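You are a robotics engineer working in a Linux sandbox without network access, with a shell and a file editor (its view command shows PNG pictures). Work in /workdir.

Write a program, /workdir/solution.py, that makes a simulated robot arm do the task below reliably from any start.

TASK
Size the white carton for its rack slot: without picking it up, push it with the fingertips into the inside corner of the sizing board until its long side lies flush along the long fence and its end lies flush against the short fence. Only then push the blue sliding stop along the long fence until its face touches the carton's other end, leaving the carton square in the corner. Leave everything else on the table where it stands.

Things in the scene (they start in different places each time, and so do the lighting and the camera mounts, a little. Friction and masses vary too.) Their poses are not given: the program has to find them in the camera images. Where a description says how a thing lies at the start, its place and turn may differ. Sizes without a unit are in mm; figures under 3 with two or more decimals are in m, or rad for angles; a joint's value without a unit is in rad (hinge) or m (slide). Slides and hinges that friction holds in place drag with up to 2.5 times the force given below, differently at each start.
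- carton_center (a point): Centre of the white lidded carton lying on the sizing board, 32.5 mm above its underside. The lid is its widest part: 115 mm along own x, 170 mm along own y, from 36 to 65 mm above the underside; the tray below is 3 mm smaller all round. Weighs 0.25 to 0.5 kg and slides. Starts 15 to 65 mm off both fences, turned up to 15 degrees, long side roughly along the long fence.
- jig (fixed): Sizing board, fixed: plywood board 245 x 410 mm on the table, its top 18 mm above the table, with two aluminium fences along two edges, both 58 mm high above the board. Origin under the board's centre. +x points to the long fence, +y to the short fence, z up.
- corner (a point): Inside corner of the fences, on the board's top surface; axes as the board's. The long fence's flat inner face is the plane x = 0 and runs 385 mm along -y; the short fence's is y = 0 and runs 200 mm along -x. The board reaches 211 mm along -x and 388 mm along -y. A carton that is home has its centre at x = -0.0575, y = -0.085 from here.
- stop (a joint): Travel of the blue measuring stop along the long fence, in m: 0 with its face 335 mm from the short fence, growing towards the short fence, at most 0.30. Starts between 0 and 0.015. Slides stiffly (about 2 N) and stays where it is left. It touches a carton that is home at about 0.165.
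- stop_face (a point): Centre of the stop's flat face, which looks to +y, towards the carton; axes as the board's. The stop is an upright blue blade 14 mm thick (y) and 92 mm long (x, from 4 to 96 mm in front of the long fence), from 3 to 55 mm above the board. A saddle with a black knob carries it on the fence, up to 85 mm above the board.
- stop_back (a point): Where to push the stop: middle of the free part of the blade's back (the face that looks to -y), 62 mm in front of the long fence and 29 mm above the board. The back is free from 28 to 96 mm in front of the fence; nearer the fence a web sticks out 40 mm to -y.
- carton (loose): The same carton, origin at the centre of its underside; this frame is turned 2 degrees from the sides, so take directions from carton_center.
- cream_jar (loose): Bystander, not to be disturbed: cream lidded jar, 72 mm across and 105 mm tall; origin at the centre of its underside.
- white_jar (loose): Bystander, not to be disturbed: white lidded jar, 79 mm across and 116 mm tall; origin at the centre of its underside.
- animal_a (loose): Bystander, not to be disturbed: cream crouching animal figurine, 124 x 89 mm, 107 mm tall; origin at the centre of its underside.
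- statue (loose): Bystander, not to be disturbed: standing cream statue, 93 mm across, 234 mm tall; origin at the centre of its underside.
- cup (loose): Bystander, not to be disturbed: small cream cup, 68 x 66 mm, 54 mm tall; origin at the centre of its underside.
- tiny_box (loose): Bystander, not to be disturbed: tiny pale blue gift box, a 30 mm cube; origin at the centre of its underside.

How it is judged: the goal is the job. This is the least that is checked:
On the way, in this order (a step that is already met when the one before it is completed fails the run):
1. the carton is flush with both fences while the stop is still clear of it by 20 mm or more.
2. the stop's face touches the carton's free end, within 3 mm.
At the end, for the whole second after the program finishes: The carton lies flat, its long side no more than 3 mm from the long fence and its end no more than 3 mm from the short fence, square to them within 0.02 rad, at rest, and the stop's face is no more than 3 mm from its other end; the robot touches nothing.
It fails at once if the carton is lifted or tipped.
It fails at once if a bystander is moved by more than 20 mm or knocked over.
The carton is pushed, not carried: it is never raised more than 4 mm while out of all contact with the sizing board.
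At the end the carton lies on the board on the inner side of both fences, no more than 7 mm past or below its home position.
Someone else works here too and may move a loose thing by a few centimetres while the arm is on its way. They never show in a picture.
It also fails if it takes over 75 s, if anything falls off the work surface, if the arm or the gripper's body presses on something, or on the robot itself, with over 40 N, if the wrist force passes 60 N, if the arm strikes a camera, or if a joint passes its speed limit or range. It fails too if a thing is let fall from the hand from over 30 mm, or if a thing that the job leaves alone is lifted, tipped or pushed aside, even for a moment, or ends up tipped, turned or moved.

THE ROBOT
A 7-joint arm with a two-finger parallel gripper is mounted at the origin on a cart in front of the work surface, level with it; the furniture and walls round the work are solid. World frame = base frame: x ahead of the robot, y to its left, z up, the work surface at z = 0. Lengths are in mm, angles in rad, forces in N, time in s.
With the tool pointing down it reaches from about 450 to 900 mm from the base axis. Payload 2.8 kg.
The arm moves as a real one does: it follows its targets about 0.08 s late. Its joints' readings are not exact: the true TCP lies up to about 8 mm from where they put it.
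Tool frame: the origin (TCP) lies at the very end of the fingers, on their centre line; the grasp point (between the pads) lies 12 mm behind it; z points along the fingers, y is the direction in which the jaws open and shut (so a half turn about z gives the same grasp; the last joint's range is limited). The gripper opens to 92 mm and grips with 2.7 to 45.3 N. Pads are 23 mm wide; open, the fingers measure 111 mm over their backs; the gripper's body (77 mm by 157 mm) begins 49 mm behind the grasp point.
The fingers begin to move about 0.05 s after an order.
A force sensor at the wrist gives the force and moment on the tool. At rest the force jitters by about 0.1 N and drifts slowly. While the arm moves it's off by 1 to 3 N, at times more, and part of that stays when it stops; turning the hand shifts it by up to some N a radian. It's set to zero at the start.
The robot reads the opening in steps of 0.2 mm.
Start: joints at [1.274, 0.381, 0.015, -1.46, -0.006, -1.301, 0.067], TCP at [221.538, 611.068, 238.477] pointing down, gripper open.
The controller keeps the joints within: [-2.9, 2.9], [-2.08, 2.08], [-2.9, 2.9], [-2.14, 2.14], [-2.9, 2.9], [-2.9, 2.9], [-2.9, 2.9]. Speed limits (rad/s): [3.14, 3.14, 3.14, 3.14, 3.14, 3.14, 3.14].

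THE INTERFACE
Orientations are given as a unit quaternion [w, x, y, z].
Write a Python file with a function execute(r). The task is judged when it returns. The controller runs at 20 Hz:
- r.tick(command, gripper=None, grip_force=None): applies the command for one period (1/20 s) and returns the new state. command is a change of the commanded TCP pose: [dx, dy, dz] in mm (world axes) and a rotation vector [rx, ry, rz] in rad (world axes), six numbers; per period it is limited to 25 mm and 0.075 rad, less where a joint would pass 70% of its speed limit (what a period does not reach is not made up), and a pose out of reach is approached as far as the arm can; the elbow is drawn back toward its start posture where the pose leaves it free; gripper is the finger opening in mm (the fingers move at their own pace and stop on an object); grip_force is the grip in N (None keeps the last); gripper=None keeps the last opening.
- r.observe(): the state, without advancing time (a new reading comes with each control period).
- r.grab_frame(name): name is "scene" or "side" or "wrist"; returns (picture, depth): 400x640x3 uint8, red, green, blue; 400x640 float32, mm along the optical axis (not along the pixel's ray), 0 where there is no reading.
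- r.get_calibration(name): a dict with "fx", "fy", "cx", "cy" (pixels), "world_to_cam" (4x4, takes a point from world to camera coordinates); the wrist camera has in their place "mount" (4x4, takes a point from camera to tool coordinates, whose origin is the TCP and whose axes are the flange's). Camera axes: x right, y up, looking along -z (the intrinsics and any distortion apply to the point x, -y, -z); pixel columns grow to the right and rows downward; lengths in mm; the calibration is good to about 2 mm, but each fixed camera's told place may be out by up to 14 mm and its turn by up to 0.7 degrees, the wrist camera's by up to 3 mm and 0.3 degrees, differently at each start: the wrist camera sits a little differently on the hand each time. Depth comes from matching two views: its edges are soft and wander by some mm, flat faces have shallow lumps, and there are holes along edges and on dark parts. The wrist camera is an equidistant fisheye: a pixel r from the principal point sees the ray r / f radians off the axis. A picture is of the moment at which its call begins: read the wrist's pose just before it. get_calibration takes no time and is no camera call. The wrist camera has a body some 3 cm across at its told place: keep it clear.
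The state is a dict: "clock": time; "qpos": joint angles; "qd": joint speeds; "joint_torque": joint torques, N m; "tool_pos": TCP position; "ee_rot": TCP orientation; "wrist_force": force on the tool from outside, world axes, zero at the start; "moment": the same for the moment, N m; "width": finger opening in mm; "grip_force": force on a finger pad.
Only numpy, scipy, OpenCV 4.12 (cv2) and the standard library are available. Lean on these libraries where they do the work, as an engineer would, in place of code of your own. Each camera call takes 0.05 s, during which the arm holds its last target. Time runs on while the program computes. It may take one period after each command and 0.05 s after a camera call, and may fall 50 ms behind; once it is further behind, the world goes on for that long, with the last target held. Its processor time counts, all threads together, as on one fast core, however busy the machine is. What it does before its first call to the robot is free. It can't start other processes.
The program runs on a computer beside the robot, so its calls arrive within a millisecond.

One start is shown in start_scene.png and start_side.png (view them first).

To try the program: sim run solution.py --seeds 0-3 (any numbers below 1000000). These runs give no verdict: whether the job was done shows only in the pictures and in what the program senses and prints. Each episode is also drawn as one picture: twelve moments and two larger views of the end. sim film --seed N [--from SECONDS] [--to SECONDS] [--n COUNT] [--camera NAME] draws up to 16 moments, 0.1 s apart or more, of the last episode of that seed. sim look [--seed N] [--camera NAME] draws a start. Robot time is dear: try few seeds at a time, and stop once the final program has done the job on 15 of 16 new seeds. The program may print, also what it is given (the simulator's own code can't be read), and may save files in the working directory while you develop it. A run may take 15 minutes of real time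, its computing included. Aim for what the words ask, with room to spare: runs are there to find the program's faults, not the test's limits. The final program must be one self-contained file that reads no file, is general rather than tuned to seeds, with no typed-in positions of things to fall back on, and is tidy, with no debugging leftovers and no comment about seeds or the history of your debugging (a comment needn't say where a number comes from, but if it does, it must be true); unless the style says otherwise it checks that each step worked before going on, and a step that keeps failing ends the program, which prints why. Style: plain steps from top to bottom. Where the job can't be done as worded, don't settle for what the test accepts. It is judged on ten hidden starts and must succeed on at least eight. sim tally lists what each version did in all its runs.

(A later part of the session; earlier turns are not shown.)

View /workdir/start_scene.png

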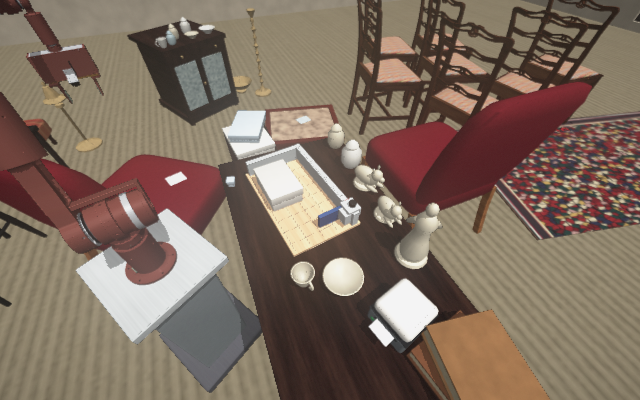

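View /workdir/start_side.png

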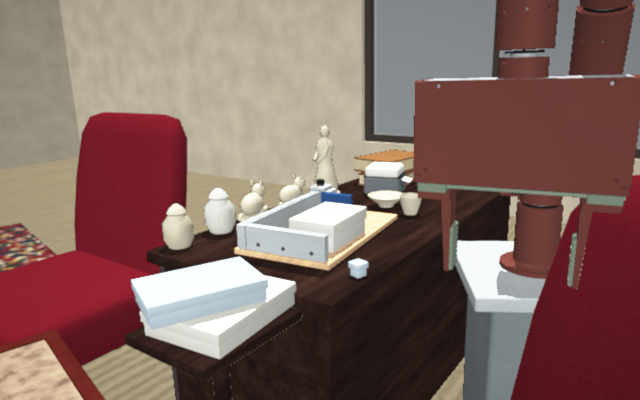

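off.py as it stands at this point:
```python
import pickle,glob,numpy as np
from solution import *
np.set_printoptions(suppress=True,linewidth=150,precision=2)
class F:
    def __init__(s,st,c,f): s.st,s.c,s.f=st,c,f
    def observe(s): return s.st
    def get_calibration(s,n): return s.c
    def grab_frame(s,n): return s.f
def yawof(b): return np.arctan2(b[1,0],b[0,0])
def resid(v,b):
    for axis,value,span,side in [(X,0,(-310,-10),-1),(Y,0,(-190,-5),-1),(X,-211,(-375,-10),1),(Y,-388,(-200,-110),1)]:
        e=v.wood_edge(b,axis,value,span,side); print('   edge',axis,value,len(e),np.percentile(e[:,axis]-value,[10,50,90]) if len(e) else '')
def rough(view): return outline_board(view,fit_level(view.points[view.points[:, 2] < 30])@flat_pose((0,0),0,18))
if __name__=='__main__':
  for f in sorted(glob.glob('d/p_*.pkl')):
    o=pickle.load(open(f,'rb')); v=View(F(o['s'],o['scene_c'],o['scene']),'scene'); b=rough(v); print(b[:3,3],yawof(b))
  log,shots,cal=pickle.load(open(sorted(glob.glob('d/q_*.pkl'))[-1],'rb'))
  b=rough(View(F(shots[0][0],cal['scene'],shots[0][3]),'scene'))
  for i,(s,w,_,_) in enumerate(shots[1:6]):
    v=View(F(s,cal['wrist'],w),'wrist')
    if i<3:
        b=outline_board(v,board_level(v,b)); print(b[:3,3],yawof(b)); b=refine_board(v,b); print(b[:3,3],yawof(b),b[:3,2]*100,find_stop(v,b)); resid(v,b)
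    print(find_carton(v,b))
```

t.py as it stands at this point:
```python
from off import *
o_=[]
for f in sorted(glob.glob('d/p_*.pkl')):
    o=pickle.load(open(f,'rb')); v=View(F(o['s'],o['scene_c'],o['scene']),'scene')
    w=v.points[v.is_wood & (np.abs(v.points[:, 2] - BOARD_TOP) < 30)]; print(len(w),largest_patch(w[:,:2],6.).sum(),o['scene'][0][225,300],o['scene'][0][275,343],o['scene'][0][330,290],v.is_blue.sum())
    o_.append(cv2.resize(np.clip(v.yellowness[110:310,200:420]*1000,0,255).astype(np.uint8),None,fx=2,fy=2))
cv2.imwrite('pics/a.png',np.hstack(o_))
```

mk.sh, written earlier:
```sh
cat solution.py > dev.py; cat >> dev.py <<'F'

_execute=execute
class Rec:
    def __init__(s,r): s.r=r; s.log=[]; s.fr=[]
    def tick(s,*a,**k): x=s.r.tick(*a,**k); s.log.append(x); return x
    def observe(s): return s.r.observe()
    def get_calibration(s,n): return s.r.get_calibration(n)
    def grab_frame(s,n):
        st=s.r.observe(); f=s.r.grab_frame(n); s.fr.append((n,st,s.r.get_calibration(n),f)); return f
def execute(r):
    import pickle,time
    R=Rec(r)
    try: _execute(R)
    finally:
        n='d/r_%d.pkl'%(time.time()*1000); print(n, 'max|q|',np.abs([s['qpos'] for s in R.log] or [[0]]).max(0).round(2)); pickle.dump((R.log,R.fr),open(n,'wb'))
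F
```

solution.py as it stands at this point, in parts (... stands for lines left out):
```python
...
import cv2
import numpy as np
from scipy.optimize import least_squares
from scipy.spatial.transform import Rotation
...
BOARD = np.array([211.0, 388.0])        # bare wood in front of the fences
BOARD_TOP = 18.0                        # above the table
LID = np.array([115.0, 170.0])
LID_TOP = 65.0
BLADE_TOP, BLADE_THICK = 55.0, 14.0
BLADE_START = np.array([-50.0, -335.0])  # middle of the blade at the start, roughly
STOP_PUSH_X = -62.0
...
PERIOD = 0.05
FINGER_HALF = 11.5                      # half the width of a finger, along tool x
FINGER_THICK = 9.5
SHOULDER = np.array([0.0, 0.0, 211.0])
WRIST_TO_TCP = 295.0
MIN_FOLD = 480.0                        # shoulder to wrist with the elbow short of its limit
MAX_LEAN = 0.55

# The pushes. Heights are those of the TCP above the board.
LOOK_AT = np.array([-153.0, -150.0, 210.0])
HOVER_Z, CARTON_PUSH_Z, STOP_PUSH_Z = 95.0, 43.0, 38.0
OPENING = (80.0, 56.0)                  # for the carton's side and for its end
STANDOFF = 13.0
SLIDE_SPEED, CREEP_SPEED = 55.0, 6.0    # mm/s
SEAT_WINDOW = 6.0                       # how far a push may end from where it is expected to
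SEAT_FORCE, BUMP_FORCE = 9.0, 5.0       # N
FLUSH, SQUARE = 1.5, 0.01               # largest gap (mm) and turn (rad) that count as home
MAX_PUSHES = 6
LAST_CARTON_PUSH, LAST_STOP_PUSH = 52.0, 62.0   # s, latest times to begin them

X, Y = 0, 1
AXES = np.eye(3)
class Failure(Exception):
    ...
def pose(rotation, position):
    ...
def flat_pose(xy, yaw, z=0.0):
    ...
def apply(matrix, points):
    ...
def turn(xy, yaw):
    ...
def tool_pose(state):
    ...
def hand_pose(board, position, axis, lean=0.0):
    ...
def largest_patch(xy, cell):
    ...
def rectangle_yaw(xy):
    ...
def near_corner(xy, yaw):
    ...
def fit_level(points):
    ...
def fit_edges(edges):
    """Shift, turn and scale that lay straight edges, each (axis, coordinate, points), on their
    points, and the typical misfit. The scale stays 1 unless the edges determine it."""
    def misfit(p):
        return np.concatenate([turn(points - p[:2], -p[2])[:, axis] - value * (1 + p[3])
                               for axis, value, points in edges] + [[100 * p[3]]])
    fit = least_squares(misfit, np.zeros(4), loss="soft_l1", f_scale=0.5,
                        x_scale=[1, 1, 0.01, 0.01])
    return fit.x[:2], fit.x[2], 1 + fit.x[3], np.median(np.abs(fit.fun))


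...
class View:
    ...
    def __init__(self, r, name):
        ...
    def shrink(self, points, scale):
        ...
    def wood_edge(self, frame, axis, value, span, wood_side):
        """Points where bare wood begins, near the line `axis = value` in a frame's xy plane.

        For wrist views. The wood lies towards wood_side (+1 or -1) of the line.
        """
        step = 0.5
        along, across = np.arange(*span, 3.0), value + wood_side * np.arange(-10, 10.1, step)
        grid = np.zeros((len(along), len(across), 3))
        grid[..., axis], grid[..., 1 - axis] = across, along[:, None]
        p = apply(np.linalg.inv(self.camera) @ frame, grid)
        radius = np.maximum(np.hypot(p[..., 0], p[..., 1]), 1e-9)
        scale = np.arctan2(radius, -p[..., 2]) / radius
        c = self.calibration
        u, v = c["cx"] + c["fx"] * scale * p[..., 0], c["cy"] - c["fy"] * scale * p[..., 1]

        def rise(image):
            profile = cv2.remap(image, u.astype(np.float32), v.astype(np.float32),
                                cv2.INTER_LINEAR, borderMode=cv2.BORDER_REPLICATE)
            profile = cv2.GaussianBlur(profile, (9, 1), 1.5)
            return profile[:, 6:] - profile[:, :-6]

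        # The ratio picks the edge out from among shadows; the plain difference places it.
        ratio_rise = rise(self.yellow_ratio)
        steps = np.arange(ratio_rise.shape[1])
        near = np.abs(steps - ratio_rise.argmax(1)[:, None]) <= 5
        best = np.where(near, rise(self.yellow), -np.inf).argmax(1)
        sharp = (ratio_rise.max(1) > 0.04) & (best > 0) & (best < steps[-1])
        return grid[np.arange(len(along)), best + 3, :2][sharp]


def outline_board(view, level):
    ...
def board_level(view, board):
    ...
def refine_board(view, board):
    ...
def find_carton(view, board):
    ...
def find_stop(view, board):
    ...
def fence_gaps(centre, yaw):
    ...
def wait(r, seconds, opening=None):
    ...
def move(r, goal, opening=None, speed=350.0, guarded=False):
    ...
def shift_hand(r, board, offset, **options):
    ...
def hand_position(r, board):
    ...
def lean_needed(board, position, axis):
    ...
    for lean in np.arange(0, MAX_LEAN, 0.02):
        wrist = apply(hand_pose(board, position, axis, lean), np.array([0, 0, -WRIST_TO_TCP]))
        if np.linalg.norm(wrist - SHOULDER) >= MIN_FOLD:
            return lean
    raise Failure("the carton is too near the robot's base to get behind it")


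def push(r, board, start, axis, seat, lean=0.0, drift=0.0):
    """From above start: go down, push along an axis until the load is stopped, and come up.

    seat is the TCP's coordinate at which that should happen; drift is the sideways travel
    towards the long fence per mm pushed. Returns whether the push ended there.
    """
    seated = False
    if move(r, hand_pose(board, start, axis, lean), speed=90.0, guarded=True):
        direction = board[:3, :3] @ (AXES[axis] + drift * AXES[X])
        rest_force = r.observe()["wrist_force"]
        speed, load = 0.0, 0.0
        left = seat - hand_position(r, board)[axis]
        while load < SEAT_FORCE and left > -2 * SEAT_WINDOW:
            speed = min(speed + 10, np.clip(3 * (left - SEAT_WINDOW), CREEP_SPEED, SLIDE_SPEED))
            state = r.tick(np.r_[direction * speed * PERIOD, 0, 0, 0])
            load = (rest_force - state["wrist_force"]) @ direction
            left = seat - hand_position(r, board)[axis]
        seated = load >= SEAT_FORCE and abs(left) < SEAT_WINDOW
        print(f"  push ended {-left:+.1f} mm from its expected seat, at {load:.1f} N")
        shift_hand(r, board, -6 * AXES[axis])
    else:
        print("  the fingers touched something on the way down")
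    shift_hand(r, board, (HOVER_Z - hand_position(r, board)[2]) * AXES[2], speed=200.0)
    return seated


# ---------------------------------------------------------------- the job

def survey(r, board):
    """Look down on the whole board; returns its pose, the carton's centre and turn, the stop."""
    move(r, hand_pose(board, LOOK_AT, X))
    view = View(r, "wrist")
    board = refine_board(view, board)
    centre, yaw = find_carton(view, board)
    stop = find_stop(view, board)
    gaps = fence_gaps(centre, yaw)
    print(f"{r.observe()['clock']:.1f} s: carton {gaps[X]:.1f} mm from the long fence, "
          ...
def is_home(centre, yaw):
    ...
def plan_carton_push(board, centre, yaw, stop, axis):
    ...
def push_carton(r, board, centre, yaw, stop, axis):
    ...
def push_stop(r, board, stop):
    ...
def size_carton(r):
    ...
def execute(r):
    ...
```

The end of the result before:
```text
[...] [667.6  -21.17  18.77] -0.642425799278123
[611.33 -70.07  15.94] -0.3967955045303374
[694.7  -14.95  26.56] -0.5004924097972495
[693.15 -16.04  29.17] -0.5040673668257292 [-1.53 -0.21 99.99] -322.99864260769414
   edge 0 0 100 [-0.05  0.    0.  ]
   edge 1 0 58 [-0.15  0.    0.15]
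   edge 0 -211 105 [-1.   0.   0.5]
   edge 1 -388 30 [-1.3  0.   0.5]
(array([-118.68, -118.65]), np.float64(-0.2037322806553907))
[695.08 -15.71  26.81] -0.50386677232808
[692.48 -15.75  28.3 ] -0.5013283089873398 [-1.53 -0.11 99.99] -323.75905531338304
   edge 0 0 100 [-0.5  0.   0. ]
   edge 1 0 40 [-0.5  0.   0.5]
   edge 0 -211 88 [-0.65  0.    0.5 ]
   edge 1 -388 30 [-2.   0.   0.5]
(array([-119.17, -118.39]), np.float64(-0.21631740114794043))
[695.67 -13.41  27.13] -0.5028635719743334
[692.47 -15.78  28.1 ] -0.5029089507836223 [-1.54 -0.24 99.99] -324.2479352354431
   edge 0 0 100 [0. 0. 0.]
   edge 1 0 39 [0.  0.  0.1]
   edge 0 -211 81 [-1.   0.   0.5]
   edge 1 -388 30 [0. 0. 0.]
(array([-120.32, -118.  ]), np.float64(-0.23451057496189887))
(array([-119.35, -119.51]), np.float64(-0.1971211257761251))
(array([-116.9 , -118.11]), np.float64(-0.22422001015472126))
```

```bash
cd /workdir; cat > t.py <<'E'
from off import *
import solution
log,shots,cal=pickle.load(open(sorted(glob.glob('d/q_*.pkl'))[-1],'rb'))
b=rough(View(F(shots[0][0],cal['scene'],shots[0][3]),'scene'))
fe=solution.fit_edges
def fe2(e):
    r=fe(e)
    if len(e)==2:
        for a,v,p in e: print(a,p[:,a].tolist())
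        print(r)
    return r
solution.fit_edges=fe2
for i,(s,w,_,_) in enumerate(shots[1:6]):
    v=View(F(s,cal['wrist'],w),'wrist')
    if i<3: b=refine_board(v,outline_board(v,board_level(v,b)))
    print(find_carton(v,b))
E
python3 t.py
```

```text
0 [-6.0, -7.5, -5.0, -4.5, -8.0, -3.5, -3.0, -3.0, -3.0, -3.5, -3.5, -3.5, -4.0, -4.0, -4.0, -4.0, -4.0, -4.0, -4.5, -4.5, -5.0, -4.0, -4.0, -3.5, -4.0, -4.0, -4.0, -4.0, -4.5, -4.5, -4.5, -4.5, -4.5, -4.0, -4.0, -4.5, -4.5, -4.5, -4.5, -4.5, -4.5, -4.5, -4.5, -5.0, -4.5, -4.5, -4.5]
1 [-5.0, -5.5, -6.0, -5.5, -5.0, -5.0, -5.0, -5.0, -5.0, -5.0, -5.0, -5.0, -4.5, -4.5, -5.0, -4.5, -5.0, -4.5, -4.5, -4.0, -4.0, -4.0, -4.0, -4.0, -4.0, -5.0, -4.5, -5.0, -4.5, -4.0, -4.5, -3.5, -4.0]
(array([-3.38, -5.12]), np.float64(0.007926441720292016), np.float64(1.0), np.float64(0.22146551508746504))
(array([-118.68, -118.65]), np.float64(-0.2037322806553907))
0 [-8.0, -1.0, -7.0, -4.5, -3.5, -5.0, -5.0, -8.0, -7.5, -7.0, -2.0, -1.0, -7.5, -2.0, -7.0, -2.0, -2.5, -2.5, -2.5, -3.0, -3.0, -3.5, -3.0, -3.0, -3.0, -3.5, -3.5, -3.5, -3.5, -3.0, -3.0, -3.0, -3.0, -3.0, -3.0, -3.5, -3.5, -3.5, -3.0]
1 [-7.0, -3.0, -4.0, -3.5, -4.0, -3.0, -3.0, -3.5, -3.5, -3.5, -3.5, -3.5, -3.5, -3.5, -3.5, -3.5, -3.0, -3.0, -3.0, -3.0, -3.0, -3.0, -3.0, -3.0, -3.0, -3.5, -3.0, -3.0, -3.0, -3.0, -3.5, -3.5]
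(array([-3.82, -3.  ]), np.float64(-0.004350817350244593), np.float64(1.0), np.float64(0.334838304464635))
(array([-119.17, -118.39]), np.float64(-0.21631740114794043))
0 [-5.5, -6.0, -7.5, -5.5, -7.0, -4.0, -6.5, -4.5, -7.0, -6.0, -5.0, -7.5, -6.5, -5.0, -3.5, -8.0, -5.5, -5.5, -8.0, -0.5, -1.0, -1.0, -2.0, -2.0, -2.0, -2.0, -2.0, -2.5, -3.0, -3.0, -2.0, -2.0, -2.0, -2.5, -2.5, -2.5, -2.5, -2.5, -2.5, -2.5, -2.0]
1 [-1.5, -3.5, -3.5, -3.5, -3.0, -3.0, -3.0, -3.0, -3.0, -3.0, -3.0, -3.0, -3.0, -3.5, -3.5, -6.0, -6.5, -6.5, -5.5, -5.0, -4.5, -4.0, -3.5, -3.5, -3.0, -3.0, -3.5, -3.5, -3.5, -3.0, -3.0]
(array([-6.16, -1.81]), np.float64(-0.026549252285627777), np.float64(1.0), np.float64(0.7963622147660017))
(array([-120.32, -118.  ]), np.float64(-0.23451057496189887))
0 [-6.0, -1.0, -6.0, -7.5, -7.0, -5.0, 0.0, -1.0, -1.5, -1.5, -2.0, -2.0, -2.0, -2.0, -2.0, -2.0, -2.0, -2.0, -2.0, -2.5, -3.0, -2.0, -2.0, -1.5, -1.5, -1.5, -1.5, -1.5, -1.5, -1.5, -1.5, -1.5, -1.5, -1.5, -1.5, -1.5, -2.5, -3.5, -4.0, -5.0, -5.5, -6.5, -7.0, -7.5, -8.0, -8.0]
1 [-2.5, -2.5, -3.0, -3.5, -3.0, -3.0, -3.0, -3.0, -3.0, -3.0, -3.0, -3.0, -3.0, -2.5, -2.5, -2.0, -3.0, -3.0, -3.0, -3.0, -2.5, -3.0, -3.0, -3.0, -3.5, -3.0, -3.0, -3.0, -3.0, -3.0, -3.0, -3.0, -3.5]
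(array([-1.88, -3.14]), np.float64(0.0030451243894843226), np.float64(1.0), np.float64(0.4506435583190326))
(array([-119.35, -119.51]), np.float64(-0.1971211257761251))
0 [-2.5, -7.5, -4.0, -5.0, -7.5, -6.5, -3.0, -4.0, 0.0, 0.0, -5.5, 0.5, -0.5, 0.5, -5.0, -0.5, 0.0, 0.5, 0.5, -5.5, 0.5, 0.0, -0.5, -5.5, -7.0, -8.0, 0.0, 1.0, 0.0, 0.0, -4.5, 0.5, -4.0, -5.0, -5.0, -5.0, 1.0, 1.0, 0.5, 0.5, 0.0, 0.0]
1 [-1.0, -1.0, -1.0, -0.5, -1.0, -2.0, -2.0, -2.5, -2.0, -2.0, -2.0, -2.0, -1.5, -1.5, -1.5, -2.0, -1.5, -1.5, -1.5, -2.0, -1.5, -2.0, -2.0, -2.0, -1.5, -2.0, -2.0, -2.0, -2.0, -2.0]
(array([-2.87, -0.42]), np.float64(-0.019418661269883997), np.float64(1.0), np.float64(0.7324105534494859))
(array([-116.9 , -118.11]), np.float64(-0.22422001015472126))
```

```bash
cd /workdir; python3 - <<'E'
s=open('solution.py').read()
s=s.replace('''        best = np.where(near, rise(self.yellow), -np.inf).argmax(1)
        sharp = (ratio_rise.max(1) > 0.04) & (best > 0) & (best < steps[-1])
''','''        plain_rise = np.where(near, rise(self.yellow), 0)
        best = plain_rise.argmax(1)
        sharp = (ratio_rise.max(1) > 0.04) & (plain_rise.max(1) > 10)
        sharp &= (best > 0) & (best < steps[-1])
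''')
s=s.replace('''    fit = least_squares(misfit, np.zeros(4), loss="soft_l1", f_scale=0.5,
                        x_scale=[1, 1, 0.01, 0.01])
    return fit.x[:2], fit.x[2], 1 + fit.x[3], np.median(np.abs(fit.fun))
''','''    p = np.zeros(4)
    for loss in ("soft_l1", "cauchy"):
        p = least_squares(misfit, p, loss=loss, f_scale=0.5, x_scale=[1, 1, 0.01, 0.01]).x
    return p[:2], p[2], 1 + p[3], np.median(np.abs(misfit(p)))
''')
open('solution.py','w').write(s)
E
python3 t.py | grep '^(array'; sh mk.sh; sim run dev.py --seeds 0-1
```

```text
(array([-3.43, -4.72]), np.float64(0.0037274403605126135), np.float64(1.0), np.float64(0.17945290880104112))
(array([-118.58, -118.66]), np.float64(-0.20012435843765744))
(array([-2.19, -3.68]), np.float64(0.006724594734622875), np.float64(1.0), np.float64(0.1814140436127915))
(array([-118.56, -118.54]), np.float64(-0.20484824069590488))
(array([-1.86, -3.39]), np.float64(0.0030455179831323158), np.float64(1.0), np.float64(0.2546966017077933))
(array([-118.56, -118.33]), np.float64(-0.20480674824649972))
(array([-2.02, -2.79]), np.float64(-0.0034142689308926913), np.float64(1.0), np.float64(0.1881426169379397))
(array([-118.96, -119.57]), np.float64(-0.20347106317569952))
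(array([-115.38, -116.79]), np.float64(-0.20469282507041697))
seed 0: ran (59.62 s, 0.72 s of it while the program computed)
  peaks (forces smoothed over 0.04 s; joint_speed as a share of its limit): {'wrist_N': 10.78, 'joint_speed': 0.48}
  printed:
    4.1 s: carton 56.2 mm from the long fence, 55.4 mm from the short one, turned -0.177 rad; stop 100.3 mm from its end
      push ended +0.8 mm from its expected seat, at 9.2 N
    11.9 s: carton 0.4 mm from the long fence, 44.4 mm from the short one, turned 0.003 rad; stop 111.3 mm from its end
      push ended -1.4 mm from its expected seat, at 9.0 N
    22.0 s: carton 1.3 mm from the long fence, 6.0 mm from the short one, turned 0.001 rad; stop 149.6 mm from its end
      push ended -1.3 mm from its expected seat, at 9.3 N
    31.1 s: carton 1.7 mm from the long fence, 4.8 mm from the short one, turned 0.000 rad; stop 150.9 mm from its end
      push ended -1.3 mm from its expected seat, at 9.2 N
    40.2 s: carton 2.2 mm from the long fence, 1.7 mm from the short one, turned 0.001 rad; stop 154.0 mm from its end
      push ended -1.2 mm from its expected seat, at 9.3 N
    49.2 s: carton 2.9 mm from the long fence, 4.9 mm from the short one, turned 0.001 rad; stop 151.3 mm from its end
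      push ended -1.4 mm from its expected seat, at 9.2 N
    58.3 s: carton 3.4 mm from the long fence, 1.5 mm from the short one, turned -0.003 rad; stop 154.3 mm from its end
    Stopped: the carton will not lie flush in the corner.
    d/r_1799220565680.pkl max|q| [1.27 0.4  0.54 2.03 0.26 1.38 1.32]
seed 1: ran (54.91 s, 0.66 s of it while the program computed)
  peaks (forces smoothed over 0.04 s; joint_speed as a share of its limit): {'wrist_N': 13.19, 'joint_speed': 0.47}
  printed:
    4.2 s: carton 69.0 mm from the long fence, 71.0 mm from the short one, turned -0.135 rad; stop 85.4 mm from its end
      push ended +0.5 mm from its expected seat, at 9.4 N
    12.1 s: carton 2.0 mm from the long fence, 62.9 mm from the short one, turned -0.002 rad; stop 93.8 mm from its end
      push ended -3.7 mm from its expected seat, at 9.1 N
    21.5 s: carton 2.0 mm from the long fence, 3.2 mm from the short one, turned -0.000 rad; stop 153.0 mm from its end
      push ended -3.8 mm from its expected seat, at 9.2 N
    30.2 s: carton 3.0 mm from the long fence, 8.4 mm from the short one, turned -0.003 rad; stop 148.2 mm from its end
      push ended -1.3 mm from its expected seat, at 9.4 N
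    36.4 s: carton 2.1 mm from the long fence, 8.5 mm from the short one, turned -0.002 rad; stop 147.7 mm from its end
      push ended -3.7 mm from its expected seat, at 9.1 N
    44.8 s: carton 2.8 mm from the long fence, 6.8 mm from the short one, turned 0.002 rad; stop 149.8 mm from its end
      push ended -3.6 mm from its expected seat, at 9.5 N
    53.6 s: carton 3.3 mm from the long fence, 7.7 mm from the short one, turned 0.000 rad; stop 148.8 mm from its end
    Stopped: the carton will not lie flush in the corner.
    d/r_1799220555258.pkl max|q| [1.27 0.46 0.61 2.07 0.21 1.37 1.7 ]
seed 0 drawn, picture: /workdir/pics/film_7_0.png
seed 1 drawn, picture: /workdir/pics/film_7_1.png
2 run
```

```bash
cd /workdir; cat > t.py <<'E'
from off import *
import sys
ims=[]
for f in sys.argv[1:]:
  log,fr=pickle.load(open(f,'rb'))
  for i,(n,st,c,im) in enumerate(fr):
    v=View(F(st,c,im),n)
    if i==0: b=rough(v);continue
    if i==1: b=outline_board(v,board_level(v,b));continue
    if st['tool_pos'][2]>190:
        p0=v.points[0].copy();b=refine_board(v,b); cp=v.camera[:3,3]
        print(st['clock'],b[:3,3],round(yawof(b),4),b[:2,2]*100,'scale %.4f'%(np.linalg.norm(p0-cp)/np.linalg.norm(v.points[0]-cp)),apply(np.linalg.inv(b),st['tool_pos'])); resid(v,b)
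    cc,y=find_carton(v,b);print('     carton',fence_gaps(cc,y),round(y,4))
    if i in(4,5,6,12):ims.append(im[0][...,::-1])
cv2.imwrite('pics/a.png',np.hstack([np.vstack(ims[:4]),np.vstack(ims[4:8])]))
E
python3 t.py d/r_1799220565680.pkl d/r_1799220555258.pkl
```

View /workdir/pics/a.png

```text
3.9167 [663.04 -67.98  28.1 ] -0.6614 [-1.71 -0.49] scale 1.0020 [-150.75 -146.8   209.46]
   edge 0 0 100 [0.  0.  0.5]
   edge 1 0 62 [-0.5  0.   0. ]
   edge 0 -211 115 [-0.5  0.   0. ]
   edge 1 -388 28 [-0.15  0.    0.5 ]
     carton [56.24 55.41] -0.1774
     carton [55.42 56.34] -0.1779
11.8083 [663.05 -68.25  28.33] -0.6614 [-1.76 -0.27] scale 1.0017 [-152.84 -151.34  211.  ]
   edge 0 0 32 [0.  0.  0.5]
   edge 1 0 62 [-0.5  0.   0. ]
   edge 0 -211 118 [-0.5  0.   0.5]
   edge 1 -388 29 [-0.5  0.   0.5]
     carton [ 0.44 44.38] 0.0028
     carton [-1.5  46.19] 0.0028
21.8667 [663.19 -68.43  28.54] -0.6618 [-1.83 -0.27] scale 1.0018 [-152.64 -152.47  210.22]
   edge 0 0 42 [0.   0.   0.45]
   edge 1 0 21 [-0.5  0.   0. ]
   edge 0 -211 121 [-0.5  0.   0.5]
   edge 1 -388 29 [-0.5  0.   0.5]
     carton [1.25 6.03] 0.0006
     carton [-0.64  6.91] 0.0013
30.9833 [663.01 -68.3   28.45] -0.661 [-1.81 -0.29] scale 1.0015 [-152.66 -152.19  210.51]
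   edge 0 0 43 [0. 0. 0.]
   edge 1 0 21 [-0.5  0.   0. ]
   edge 0 -211 121 [-0.5  0.   0.5]
   edge 1 -388 29 [-0.6  0.   0.5]
     carton [1.74 4.78] 0.0003
     carton [-0.23  5.63] 0.004
40.05 [663.12 -68.37  28.58] -0.6616 [-1.8  -0.27] scale 1.0020 [-151.76 -153.98  210.5 ]
   edge 0 0 44 [0. 0. 0.]
   edge 1 0 21 [-0.5  0.   0. ]
   edge 0 -211 118 [-0.5  0.   0.5]
   edge 1 -388 30 [-0.6  0.   0.5]
     carton [2.16 1.65] 0.0012
     carton [0.28 2.04] 0.0041
49.075 [663.09 -68.17  28.26] -0.661 [-1.76 -0.27] scale 1.0014 [-152.02 -152.41  210.99]
   edge 0 0 43 [0.  0.  0.5]
   edge 1 0 21 [-0.5  0.   0. ]
   edge 0 -211 117 [-0.5  0.   0.5]
   edge 1 -388 29 [0.  0.  0.5]
     carton [2.94 4.9 ] 0.0013
     carton [1.13 6.03] 0.0067
58.1417 [663.07 -68.26  28.38] -0.661 [-1.77 -0.27] scale 1.0017 [-151.73 -153.7   210.56]
   edge 0 0 44 [0. 0. 0.]
   edge 1 0 20 [-0.5   0.    0.05]
   edge 0 -211 120 [-0.5  0.   0.5]
   edge 1 -388 28 [-0.5  0.   0.5]
     carton [3.42 1.55] -0.0029
4.1083 [609.83 -73.42  26.15] -0.3984 [-1.4 -0.1] scale 0.9960 [-149.01 -146.09  212.62]
   edge 0 0 100 [-0.5  0.   0. ]
   edge 1 0 62 [0.  0.  0.5]
   edge 0 -211 83 [0.  0.  0.5]
   edge 1 -388 26 [-0.5 -0.5  0. ]
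     carton [68.96 70.96] -0.1347
     carton [66.5  69.22] -0.1222
11.9333 [610.09 -74.13  26.58] -0.399 [-1.37  0.12] scale 0.9963 [-153.92 -153.45  210.59]
   edge 0 0 31 [-0.5 -0.5  0. ]
   edge 1 0 62 [0.  0.  0.5]
   edge 0 -211 84 [-0.5  0.   0.5]
   edge 1 -388 26 [-0.5  0.   0. ]
     carton [ 1.99 62.87] -0.0017
     carton [ 2.51 66.36] 0.0002
21.4083 [610.32 -74.5   26.5 ] -0.4006 [-1.34  0.14] scale 0.9963 [-152.98 -155.63  209.73]
   edge 0 0 43 [-0.5 -0.5  0. ]
   edge 1 0 22 [0.  0.  0.5]
   edge 0 -211 78 [-0.5  0.   0.5]
   edge 1 -388 29 [-0.5  0.   0. ]
     carton [1.97 3.21] -0.0004
     carton [2.52 5.87] 0.0012
30.0833 [610.36 -74.62  26.37] -0.401 [-1.31  0.12] scale 0.9961 [-153.39 -154.66  210.39]
   edge 0 0 41 [-0.5 -0.5  0. ]
   edge 1 0 21 [0.  0.5 0.5]
   edge 0 -211 75 [-0.5  0.   0.5]
   edge 1 -388 23 [-0.5 -0.5  0. ]
     carton [3.   8.39] -0.0028
     carton [1.83 7.14] -0.0005
36.25 [610.2  -74.29  26.49] -0.3999 [-1.39  0.12] scale 0.9961 [-152.44 -150.82  210.48]
   edge 0 0 41 [-0.5 -0.5  0. ]
   edge 1 0 22 [0.  0.5 0.5]
   edge 0 -211 88 [-0.5  0.   0.5]
   edge 1 -388 28 [-0.5 -0.5  0. ]
     carton [2.1  8.52] -0.0023
     carton [ 2.68 11.93] -0.0007
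44.7083 [610.19 -74.46  26.45] -0.4001 [-1.39  0.12] scale 0.9959 [-152.44 -153.75  210.42]
   edge 0 0 42 [-0.5  0.   0. ]
   edge 1 0 21 [0.  0.5 0.5]
   edge 0 -211 81 [-0.5  0.   0.5]
   edge 1 -388 26 [-0.5 -0.5  0. ]
     carton [2.81 6.82] 0.0024
     carton [3.66 9.8 ] 0.0019
53.4333 [610.25 -74.54  26.78] -0.4009 [-1.43  0.14] scale 0.9967 [-152.63 -154.56  210.17]
   edge 0 0 41 [-0.5  0.   0. ]
   edge 1 0 21 [0.  0.  0.5]
   edge 0 -211 71 [-0.5  0.   0.5]
   edge 1 -388 21 [-0.5  0.   0. ]
     carton [3.3  7.66] 0.0004
```

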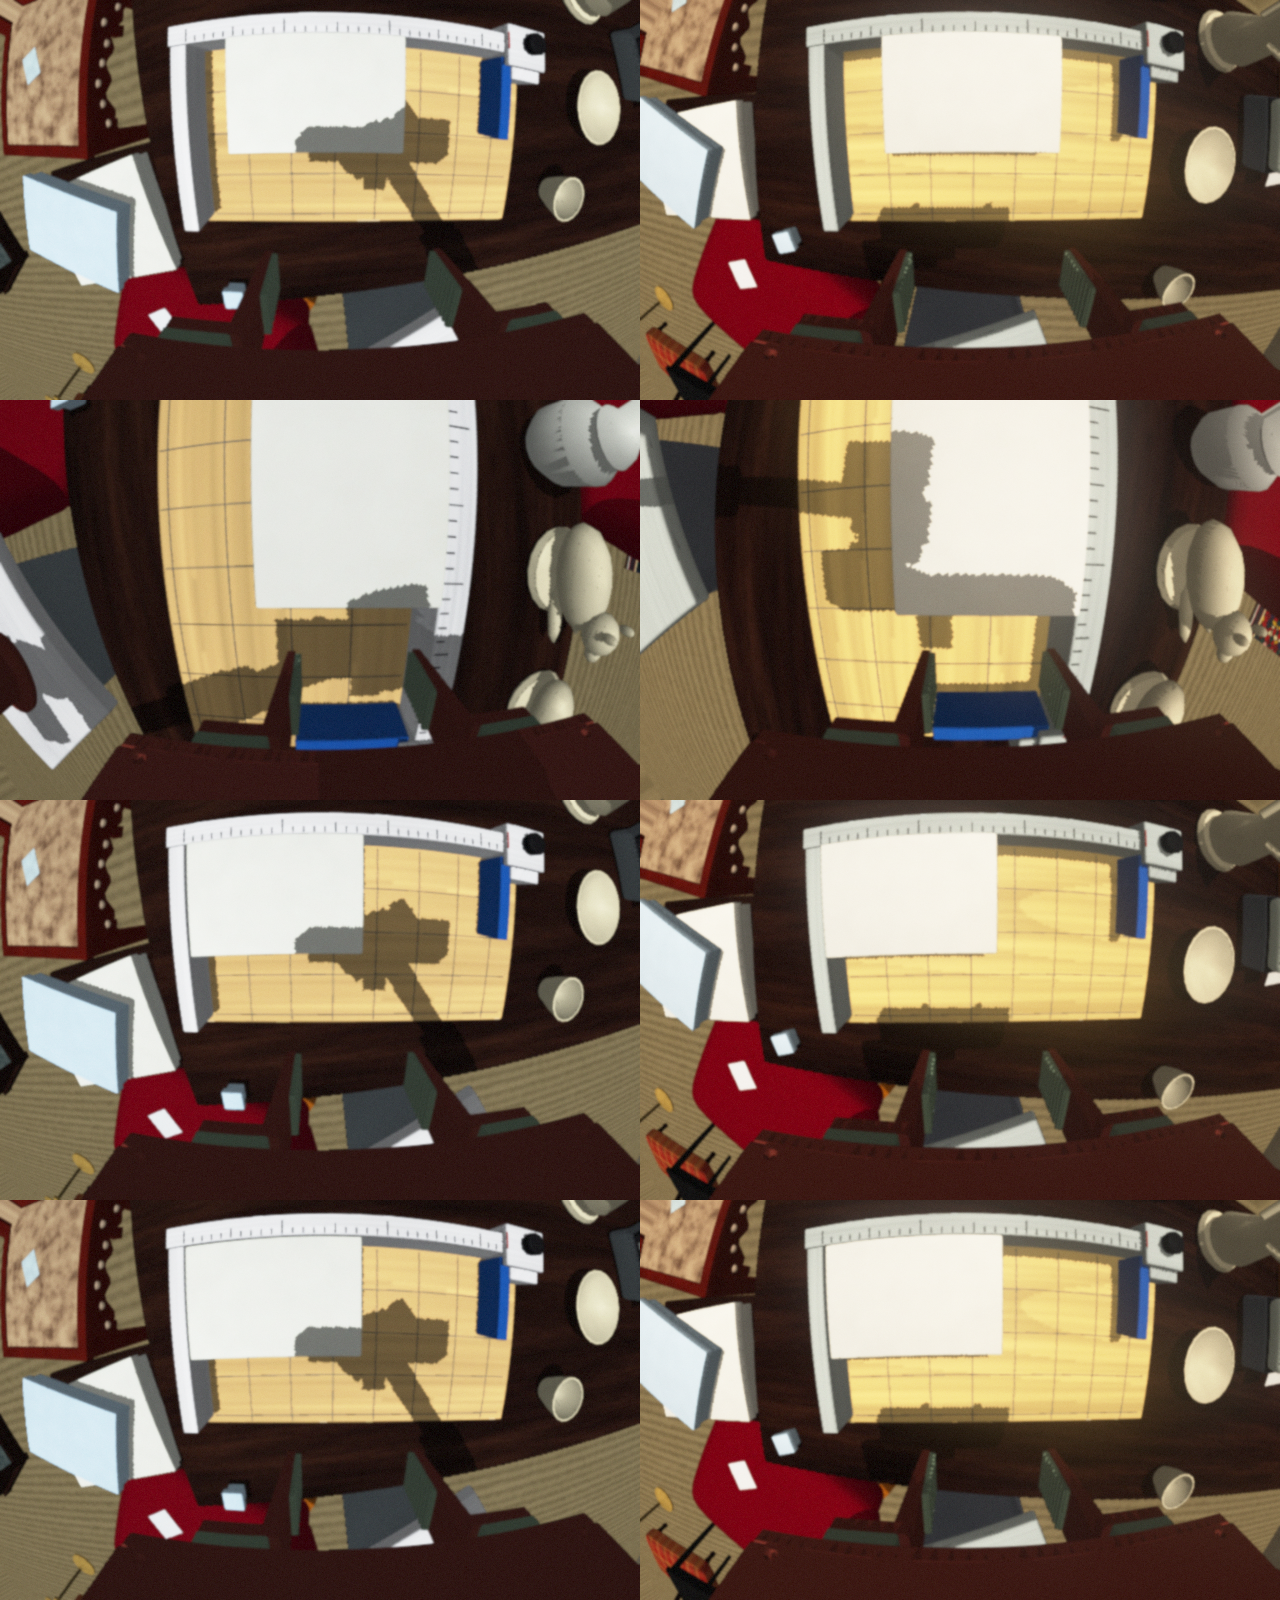

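```bash
cd /workdir; cat > tr.py <<'E'
from off import *
import sys
log,fr=pickle.load(open(sys.argv[1],'rb'))
for i,(n,st,c,im) in enumerate(fr[:3]):
    v=View(F(st,c,im),n)
    b=rough(v) if i==0 else outline_board(v,board_level(v,b)) if i==1 else refine_board(v,b)
B=np.linalg.inv(b)
for s in log[::int(sys.argv[4])]:
    if float(sys.argv[2])<s['clock']<float(sys.argv[3]): print('%.2f'%s['clock'],apply(B,s['tool_pos']),B[:3,:3]@s['wrist_force'],B[:3,:3]@s['moment'],(B@tool_pose(s))[:2,2]*100,s['width'])
E
python3 tr.py d/r_1799220565680.pkl 16 21 1; sim film --seed 0 --from 18 --to 20.5 --n 12 --camera side
```

```text
16.02 [ -57.83 -202.15   43.59] [-1.56 -2.56 -0.05] [-0.39  0.26  0.09] [-0.06 -0.03] 56.056000000000004
16.07 [ -57.68 -199.61   43.6 ] [-0.55 -1.85 -0.18] [-0.34  0.22  0.08] [-0.03 -0.04] 56.056000000000004
16.12 [ -57.45 -197.14   43.66] [-0.64 -1.19 -0.18] [-0.32  0.19  0.07] [ 0.02 -0.03] 56.056000000000004
16.17 [ -57.25 -195.05   43.74] [-0.88 -1.83 -0.55] [-0.29  0.16  0.08] [ 0.06 -0.03] 56.056000000000004
16.22 [ -57.14 -193.4    43.78] [-0.63 -1.62 -0.75] [-0.29  0.16  0.06] [ 0.08 -0.03] 56.056000000000004
16.27 [ -57.1  -192.18   43.79] [-0.58 -1.75 -0.62] [-0.31  0.17  0.07] [ 0.08 -0.05] 56.056000000000004
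16.32 [ -57.1  -191.29   43.77] [-1.05 -1.46 -0.65] [-0.31  0.18  0.08] [ 0.07 -0.06] 56.056000000000004
16.37 [ -57.11 -190.62   43.77] [-0.87 -2.07 -0.51] [-0.32  0.2   0.08] [ 0.07 -0.08] 56.056000000000004
16.42 [ -57.11 -190.13   43.76] [-1.12 -2.26 -0.41] [-0.33  0.21  0.08] [ 0.06 -0.09] 56.056000000000004
16.47 [ -57.05 -189.71   43.79] [-1.4  -1.94 -0.44] [-0.34  0.2   0.07] [ 0.07 -0.1 ] 56.056000000000004
16.52 [ -56.97 -189.33   43.82] [-1.46 -1.45 -0.34] [-0.32  0.19  0.08] [ 0.08 -0.1 ] 56.056000000000004
16.57 [ -56.94 -189.01   43.83] [-1.21 -1.53 -0.58] [-0.32  0.2   0.08] [ 0.09 -0.1 ] 56.056000000000004
16.62 [ -56.92 -188.72   43.84] [-1.14 -1.77 -0.69] [-0.33  0.2   0.07] [ 0.09 -0.1 ] 56.056000000000004
16.67 [ -56.93 -188.44   43.83] [-1.36 -1.59 -0.45] [-0.32  0.21  0.07] [ 0.09 -0.1 ] 56.056000000000004
16.72 [ -56.92 -188.16   43.82] [-1.57 -1.41 -0.52] [-0.34  0.21  0.08] [ 0.09 -0.1 ] 56.056000000000004
16.77 [ -56.85 -187.84   43.86] [-1.34 -1.87 -0.59] [-0.34  0.2   0.07] [ 0.1 -0.1] 56.056000000000004
16.82 [ -56.81 -187.52   43.87] [-1.06 -1.44 -0.61] [-0.33  0.19  0.08] [ 0.11 -0.1 ] 56.056000000000004
16.87 [ -56.81 -187.19   43.87] [-1.02 -1.53 -0.76] [-0.32  0.18  0.07] [ 0.11 -0.1 ] 56.056000000000004
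16.92 [ -56.81 -186.88   43.87] [-1.09 -1.66 -0.84] [-0.32  0.19  0.08] [ 0.11 -0.09] 56.056000000000004
16.97 [ -56.81 -186.56   43.87] [-1.08 -1.96 -0.78] [-0.33  0.18  0.07] [ 0.11 -0.1 ] 56.056000000000004
17.02 [ -56.81 -186.27   43.87] [-1.07 -1.67 -0.63] [-0.34  0.19  0.07] [ 0.11 -0.1 ] 56.056000000000004
17.07 [ -56.78 -185.96   43.88] [-0.82 -1.92 -0.66] [-0.33  0.19  0.06] [ 0.11 -0.1 ] 56.056000000000004
17.12 [ -56.76 -185.64   43.89] [-1.1  -1.45 -0.31] [-0.31  0.18  0.08] [ 0.11 -0.1 ] 56.056000000000004
17.17 [ -56.77 -185.33   43.88] [-1.12 -1.61 -0.38] [-0.32  0.18  0.08] [ 0.11 -0.1 ] 56.056000000000004
17.22 [ -56.76 -185.03   43.88] [-0.99 -1.64 -0.88] [-0.33  0.18  0.06] [ 0.11 -0.1 ] 56.056000000000004
17.27 [ -56.77 -184.74   43.87] [-1.08 -1.68 -0.61] [-0.31  0.18  0.07] [ 0.11 -0.1 ] 56.056000000000004
17.32 [ -56.77 -184.43   43.87] [-1.04 -1.69 -0.76] [-0.32  0.19  0.07] [ 0.11 -0.1 ] 56.056000000000004
17.37 [ -56.76 -184.14   43.87] [-1.08 -1.74 -0.84] [-0.33  0.18  0.07] [ 0.11 -0.1 ] 56.056000000000004
17.42 [ -56.74 -183.84   43.88] [-1.11 -1.83 -1.12] [-0.34  0.19  0.07] [ 0.11 -0.1 ] 56.056000000000004
17.47 [ -56.74 -183.54   43.87] [-0.81 -1.78 -0.85] [-0.32  0.18  0.06] [ 0.11 -0.1 ] 56.056000000000004
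17.52 [ -56.74 -183.24   43.87] [-1.15 -1.56 -1.05] [-0.33  0.17  0.08] [ 0.11 -0.1 ] 56.056000000000004
17.57 [ -56.75 -183.1    43.86] [-1.22 -2.19 -1.04] [-0.41  0.19  0.09] [ 0.1  -0.13] 56.056000000000004
17.62 [ -56.73 -183.09   43.87] [-1.25 -2.32 -0.67] [-0.43  0.22  0.09] [ 0.1  -0.18] 56.056000000000004
17.67 [ -56.73 -183.09   43.86] [-1.63 -2.66 -0.33] [-0.45  0.27  0.1 ] [ 0.1  -0.24] 56.056000000000004
17.72 [ -56.71 -183.07   43.89] [-2.4  -2.7  -0.17] [-0.48  0.33  0.09] [ 0.11 -0.34] 56.056000000000004
17.77 [ -56.7  -183.07   43.88] [-2.28 -3.    0.04] [-0.5   0.37  0.08] [ 0.11 -0.41] 56.056000000000004
17.82 [ -56.64 -183.08   43.89] [-2.06 -2.93 -0.09] [-0.49  0.37  0.11] [ 0.11 -0.42] 56.056000000000004
17.87 [ -56.58 -183.09   43.89] [-2.22 -2.72 -0.14] [-0.48  0.41  0.11] [ 0.12 -0.44] 56.056000000000004
17.92 [ -56.5  -183.08   43.89] [-2.49 -2.9  -0.05] [-0.54  0.42  0.13] [ 0.13 -0.46] 56.056000000000004
17.97 [ -56.41 -183.15   43.92] [-2.31 -2.66 -0.3 ] [-0.5   0.37  0.12] [ 0.14 -0.43] 56.056000000000004
18.02 [ -56.37 -183.08   43.91] [-2.43 -4.56 -0.06] [-0.79  0.38  0.19] [ 0.13 -0.45] 56.056000000000004
18.07 [ -56.38 -183.06   43.9 ] [-2.36 -5.07  0.55] [-0.91  0.42  0.2 ] [ 0.11 -0.47] 56.056000000000004
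18.12 [ -56.38 -183.07   43.9 ] [-2.24 -5.44  0.55] [-0.97  0.42  0.21] [ 0.1  -0.48] 56.056000000000004
18.17 [ -56.39 -183.07   43.89] [-2.33 -5.84  0.66] [-1.03  0.44  0.24] [ 0.08 -0.5 ] 56.056000000000004
18.22 [ -56.39 -183.06   43.88] [-2.22 -6.49  0.85] [-1.11  0.44  0.26] [ 0.07 -0.51] 56.056000000000004
18.27 [ -56.4  -183.06   43.87] [-2.4  -6.78  0.86] [-1.19  0.45  0.27] [ 0.05 -0.53] 56.056000000000004
18.32 [ -56.4  -183.06   43.86] [-2.23 -7.29  1.18] [-1.25  0.46  0.28] [ 0.03 -0.54] 56.056000000000004
18.37 [ -56.42 -183.05   43.85] [-2.33 -7.77  1.41] [-1.33  0.46  0.3 ] [ 0.02 -0.56] 56.056000000000004
18.42 [ -56.41 -183.05   43.85] [-2.49 -7.95  1.42] [-1.36  0.5   0.31] [ 0.   -0.58] 56.056000000000004
18.47 [ -56.41 -183.05   43.85] [-2.44 -8.27  1.41] [-1.4   0.51  0.31] [-0.01 -0.61] 56.056000000000004
18.52 [ -56.41 -183.05   43.84] [-2.56 -8.61  1.77] [-1.47  0.53  0.33] [-0.02 -0.64] 56.056000000000004
18.57 [ -56.42 -183.04   43.84] [-2.75 -8.88  2.03] [-1.52  0.55  0.33] [-0.03 -0.67] 56.056000000000004
18.62 [ -56.42 -183.04   43.83] [-2.76 -9.11  2.2 ] [-1.55  0.55  0.35] [-0.04 -0.69] 56.056000000000004
18.67 [ -56.42 -183.04   43.83] [-2.77 -9.13  2.01] [-1.55  0.56  0.35] [-0.04 -0.7 ] 56.056000000000004
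18.72 [ -56.41 -183.04   43.83] [-2.73 -8.63  2.01] [-1.51  0.56  0.34] [-0.04 -0.69] 56.056000000000004
18.77 [ -56.38 -183.07   43.82] [-3.42 -6.69  2.01] [-1.12  0.66  0.27] [-0.05 -0.64] 56.056000000000004
18.82 [ -56.35 -183.1    43.81] [-3.88 -4.6   1.91] [-0.83  0.69  0.21] [-0.07 -0.56] 56.056000000000004
18.87 [ -56.28 -183.12   43.78] [-3.31 -3.59  1.16] [-0.65  0.59  0.16] [-0.08 -0.47] 56.056000000000004
18.92 [ -56.12 -183.1    43.78] [-2.76 -3.32  0.76] [-0.6   0.55  0.15] [-0.04 -0.41] 56.056000000000004
18.97 [ -56.11 -183.05   43.76] [-3.2  -4.11  1.22] [-0.72  0.59  0.17] [-0.03 -0.41] 56.056000000000004
19.02 [ -56.11 -183.04   43.76] [-2.87 -4.41  1.33] [-0.75  0.59  0.15] [-0.03 -0.41] 56.056000000000004
19.07 [ -56.1  -183.05   43.75] [-2.99 -4.36  1.33] [-0.76  0.6   0.17] [-0.03 -0.41] 56.056000000000004
19.12 [ -56.1  -183.04   43.76] [-2.92 -4.29  1.47] [-0.76  0.59  0.17] [-0.03 -0.41] 56.056000000000004
19.17 [ -56.1  -183.04   43.76] [-2.82 -4.26  1.23] [-0.76  0.58  0.17] [-0.03 -0.41] 56.056000000000004
19.22 [ -56.16 -183.04   44.24] [-0.58 -3.77 -2.75] [-0.67 -0.    0.12] [-0.01 -0.39] 56.056000000000004
19.27 [ -56.62 -183.14   47.6 ] [ 0.07 -4.34 -3.84] [-0.67 -0.24  0.03] [-0.1  -0.38] 56.056000000000004
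19.32 [ -56.87 -183.1    54.45] [ 1.15 -5.2  -3.21] [-0.81 -0.19  0.02] [-0.18 -0.34] 56.056000000000004
19.37 [ -56.82 -182.78   63.35] [ 0.51 -3.86 -3.37] [-0.71 -0.06  0.05] [-0.16 -0.26] 56.056000000000004
19.42 [ -56.63 -182.1    72.87] [-0.23 -1.98 -1.97] [-0.36  0.01  0.03] [-0.08 -0.09] 56.056000000000004
19.47 [ -56.29 -180.5    82.1 ] [-0.56 -2.37 -0.88] [-0.29 -0.01  0.02] [0.05 0.29] 56.056000000000004
19.52 [ -56.18 -179.16   89.36] [ 0.31 -0.51  1.08] [-0.03  0.   -0.  ] [0.14 0.5 ] 56.056000000000004
19.57 [ -56.01 -176.88   93.9 ] [0.25 1.25 0.73] [ 0.1   0.03 -0.  ] [0.32 0.64] 56.056000000000004
19.62 [ -55.81 -174.67   95.4 ] [-0.63  2.72  0.08] [ 0.15  0.05 -0.01] [0.66 0.75] 56.056000000000004
19.67 [ -56.02 -175.86   95.58] [-0.23  0.22 -0.85] [-0.04 -0.02 -0.  ] [0.56 0.56] 56.056000000000004
19.72 [ -56.65 -177.5    95.67] [-0.18 -0.38  0.14] [-0.02 -0.01 -0.  ] [0.24 0.33] 56.056000000000004
19.77 [ -57.1  -178.91   95.72] [ 0.3  -0.07  0.15] [-0.01  0.01 -0.  ] [0.   0.16] 56.056000000000004
19.82 [ -56.74 -179.88   95.79] [ 0.16 -0.28  0.4 ] [-0.01 -0.01  0.  ] [0.05 0.11] 56.056000000000004
19.87 [ -56.3  -180.63   95.95] [ 0.36 -0.91 -0.62] [-0.03 -0.02  0.01] [0.17 0.09] 56.056000000000004
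19.92 [ -56.01 -181.02   96.6 ] [ 0.46 -0.37 -0.04] [-0.01 -0.04  0.  ] [0.32 0.12] 56.056000000000004
19.97 [ -55.87 -181.11   97.76] [ 0.83 -0.59  0.2 ] [-0.02 -0.01 -0.  ] [0.57 0.17] 56.056000000000004
20.02 [ -56.73 -181.05   99.27] [ 0.12  0.11 -0.93] [-0.01 -0.01 -0.  ] [0.63 0.15] 56.056000000000004
20.07 [ -58.16 -180.87  101.08] [ 0.8   0.27 -1.42] [-0.01 -0.03  0.01] [0.64 0.1 ] 56.056000000000004
20.12 [ -59.88 -180.52  103.29] [ 1.35 -0.05 -0.23] [-0.01 -0.01  0.  ] [0.66 0.05] 56.056000000000004
20.17 [ -61.92 -180.    105.85] [ 1.34 -0.68  0.04] [-0.01 -0.02  0.  ] [0.67 0.02] 56.056000000000004
20.22 [ -64.32 -179.28  108.71] [-0.23 -0.9   0.3 ] [-0.02 -0.03  0.  ] [0.67 0.01] 56.056000000000004
20.27 [ -66.94 -178.47  111.88] [ 1.48 -0.92  0.25] [-0.01 -0.03 -0.  ] [0.67 0.01] 56.056000000000004
20.32 [ -69.8  -177.58  115.33] [ 0.86  0.86 -0.58] [-0.01 -0.02  0.01] [0.68 0.01] 56.056000000000004
20.37 [ -72.87 -176.64  119.02] [ 0.91 -0.85  0.38] [-0.03 -0.03  0.  ] [0.68 0.  ] 56.056000000000004
20.42 [ -76.12 -175.64  122.92] [ 0.55  0.63 -0.29] [-0.01 -0.04 -0.02] [ 0.68 -0.  ] 56.056000000000004
20.47 [ -79.55 -174.57  127.  ] [-0.   -0.88  0.09] [-0.   -0.04 -0.01] [0.67 0.01] 56.056000000000004
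20.52 [ -83.14 -173.39  131.25] [ 0.01 -1.25  0.29] [-0.01 -0.03 -0.  ] [0.66 0.03] 56.056000000000004
20.57 [ -86.87 -172.13  135.63] [ 0.99  0.11 -0.24] [-0.01 -0.04  0.01] [0.64 0.08] 56.056000000000004
20.62 [ -90.73 -170.79  140.1 ] [ 1.76  0.51 -0.9 ] [-0.01 -0.05 -0.  ] [0.61 0.14] 56.056000000000004
20.67 [ -94.59 -169.55  144.66] [ 1.37  0.2  -1.41] [-0.01 -0.02 -0.01] [0.6  0.15] 56.056000000000004
20.72 [ -98.46 -168.38  149.3 ] [ 1.08 -1.25 -2.07] [-0.02 -0.03 -0.02] [0.59 0.15] 56.056000000000004
20.77 [-102.35 -167.18  153.97] [-0.39 -1.1  -1.1 ] [-0.01 -0.05 -0.01] [0.59 0.15] 56.056000000000004
20.82 [-106.25 -165.99  158.63] [ 0.43 -1.   -0.92] [-0.02 -0.05 -0.01] [0.58 0.15] 56.056000000000004
20.87 [-110.13 -164.8   163.25] [ 1.65  0.08 -0.34] [-0.03 -0.04 -0.01] [0.58 0.16] 56.056000000000004
20.92 [-113.96 -163.62  167.84] [ 0.95 -1.71 -1.59] [-0.03 -0.05 -0.02] [0.57 0.16] 56.056000000000004
20.97 [-117.73 -162.46  172.33] [ 2.73 -0.76 -1.24] [-0.02 -0.04 -0.  ] [0.56 0.16] 56.056000000000004
picture: /workdir/pics/part_0_0.png
```

```bash
cd /workdir; python3 - <<'E'
s=open('solution.py').read()
a=s.index('def push(r'); b=s.index('# ---------------------------------------------------------------- the job')
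s=s[:a]+'''def push(r, board, start, axis, seat, lean=0.0, drift=0.0):
    """From above start: go down, push along an axis until the load is stopped, and come up.

    seat is the TCP's coordinate at which that should happen; drift is the sideways travel
    towards the long fence per mm pushed. Returns whether the push ended there.
    """
    seated = False
    if move(r, hand_pose(board, start, axis, lean), speed=110.0, guarded=True):
        direction = board[:3, :3] @ (AXES[axis] + drift * AXES[X])
        rest_force = r.observe()["wrist_force"]
        left = distance = seat - hand_position(r, board)[axis]
        speed = load = ordered = 0.0
        while load < SEAT_FORCE and left > -2 * SEAT_WINDOW and ordered < distance + 40:
            speed = min(speed + 10, np.clip(3 * left, CREEP_SPEED, SLIDE_SPEED))
            state = r.tick(np.r_[direction * speed * PERIOD, 0, 0, 0])
            ordered += speed * PERIOD
            load = (rest_force - state["wrist_force"]) @ direction
            left = seat - hand_position(r, board)[axis]
        seated = load >= SEAT_FORCE and abs(left) < SEAT_WINDOW
        print(f"  push ended {-left:+.1f} mm from its expected seat, at {load:.1f} N")
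        # The arm is springy: undo its wind-up too, or the rising fingers drag the load along.
        wind_up = ordered - (distance - left)
        shift_hand(r, board, -min(wind_up + BACK_OFF, ordered) * AXES[axis], speed=60.0)
        if seat - left - hand_position(r, board)[axis] < 3 and seated:
            raise Failure("the fingers did not come clear after a push")
    else:
        print("  the fingers touched something on the way down")
    shift_hand(r, board, (HOVER_Z - hand_position(r, board)[2]) * AXES[2], speed=160.0)
    return seated


'''+s[b:]
s=s.replace("STANDOFF = 13.0","STANDOFF, BACK_OFF = 13.0, 10.0         # room before a push and after it").replace("55.0, 6.0    #","55.0, 12.0   #").replace("SEAT_WINDOW = 6.0","SEAT_WINDOW = 8.0")
open('solution.py','w').write(s)
E
sh mk.sh; sim run dev.py --seeds 0-2
```

```text
seed 0: ran (17.77 s, 0.27 s of it while the program computed)
  peaks (forces smoothed over 0.04 s; joint_speed as a share of its limit): {'wrist_N': 13.49, 'joint_speed': 0.48}
  printed:
    4.0 s: carton 56.3 mm from the long fence, 55.5 mm from the short one, turned -0.178 rad; stop 100.5 mm from its end
      push ended +0.7 mm from its expected seat, at 9.8 N
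    10.6 s: carton 0.5 mm from the long fence, 44.1 mm from the short one, turned 0.001 rad; stop 111.8 mm from its end
      push ended -1.4 mm from its expected seat, at 9.1 N
    Stopped: the arm stopped 10 mm from where it was sent.
    d/r_1799220688018.pkl max|q| [1.27 0.41 0.54 2.03 0.26 1.38 1.32]
seed 1: ran (42.0 s, 0.65 s of it while the program computed)
  peaks (forces smoothed over 0.04 s; joint_speed as a share of its limit): {'wrist_N': 14.0, 'joint_speed': 0.48}
  printed:
    4.2 s: carton 69.3 mm from the long fence, 70.9 mm from the short one, turned -0.138 rad; stop 85.8 mm from its end
      push ended +0.2 mm from its expected seat, at 9.4 N
    10.8 s: carton 1.8 mm from the long fence, 63.3 mm from the short one, turned -0.000 rad; stop 93.0 mm from its end
      push ended -3.7 mm from its expected seat, at 9.5 N
    19.4 s: carton 1.6 mm from the long fence, 0.7 mm from the short one, turned 0.001 rad; stop 155.9 mm from its end
      push ended -0.7 mm from its expected seat, at 9.8 N
    24.8 s: carton 1.7 mm from the long fence, 0.5 mm from the short one, turned 0.001 rad; stop 155.8 mm from its end
      push ended -0.7 mm from its expected seat, at 9.3 N
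    30.1 s: carton 1.7 mm from the long fence, 0.8 mm from the short one, turned -0.000 rad; stop 155.8 mm from its end
      push ended -0.8 mm from its expected seat, at 9.5 N
    35.4 s: carton 1.7 mm from the long fence, 0.6 mm from the short one, turned 0.002 rad; stop 156.0 mm from its end
      push ended -0.9 mm from its expected seat, at 9.3 N
    40.7 s: carton 1.7 mm from the long fence, 0.8 mm from the short one, turned 0.001 rad; stop 155.5 mm from its end
    Stopped: the carton will not lie flush in the corner.
    d/r_1799220738808.pkl max|q| [1.27 0.47 0.61 2.07 0.21 1.37 1.71]
seed 2: ran (32.98 s, 0.43 s of it while the program computed)
  peaks (forces smoothed over 0.04 s; joint_speed as a share of its limit): {'wrist_N': 14.06, 'joint_speed': 0.56}
  printed:
    3.9 s: carton 52.5 mm from the long fence, 34.0 mm from the short one, turned 0.490 rad; stop 125.2 mm from its end
      push ended +0.7 mm from its expected seat, at 9.2 N
    11.0 s: carton 0.5 mm from the long fence, 57.5 mm from the short one, turned 0.002 rad; stop 102.4 mm from its end
      the carton has moved; aiming again
      push ended -0.8 mm from its expected seat, at 9.4 N
    20.8 s: carton 0.4 mm from the long fence, 0.5 mm from the short one, turned -0.001 rad; stop 159.2 mm from its end
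      push ended -0.8 mm from its expected seat, at 9.2 N
    31.7 s: carton -1.9 mm from the long fence, -0.4 mm from the short one, turned 0.001 rad; stop 0.5 mm from its end
    Done: the carton is square in the corner and the stop touches its end.
    d/r_1799220719019.pkl max|q| [1.27 0.42 0.52 2.03 0.27 1.37 1.55]
seed 0 drawn, picture: /workdir/pics/film_10_0.png
seed 1 drawn, picture: /workdir/pics/film_10_1.png
seed 2 drawn, picture: /workdir/pics/film_10_2.png
3 run
```

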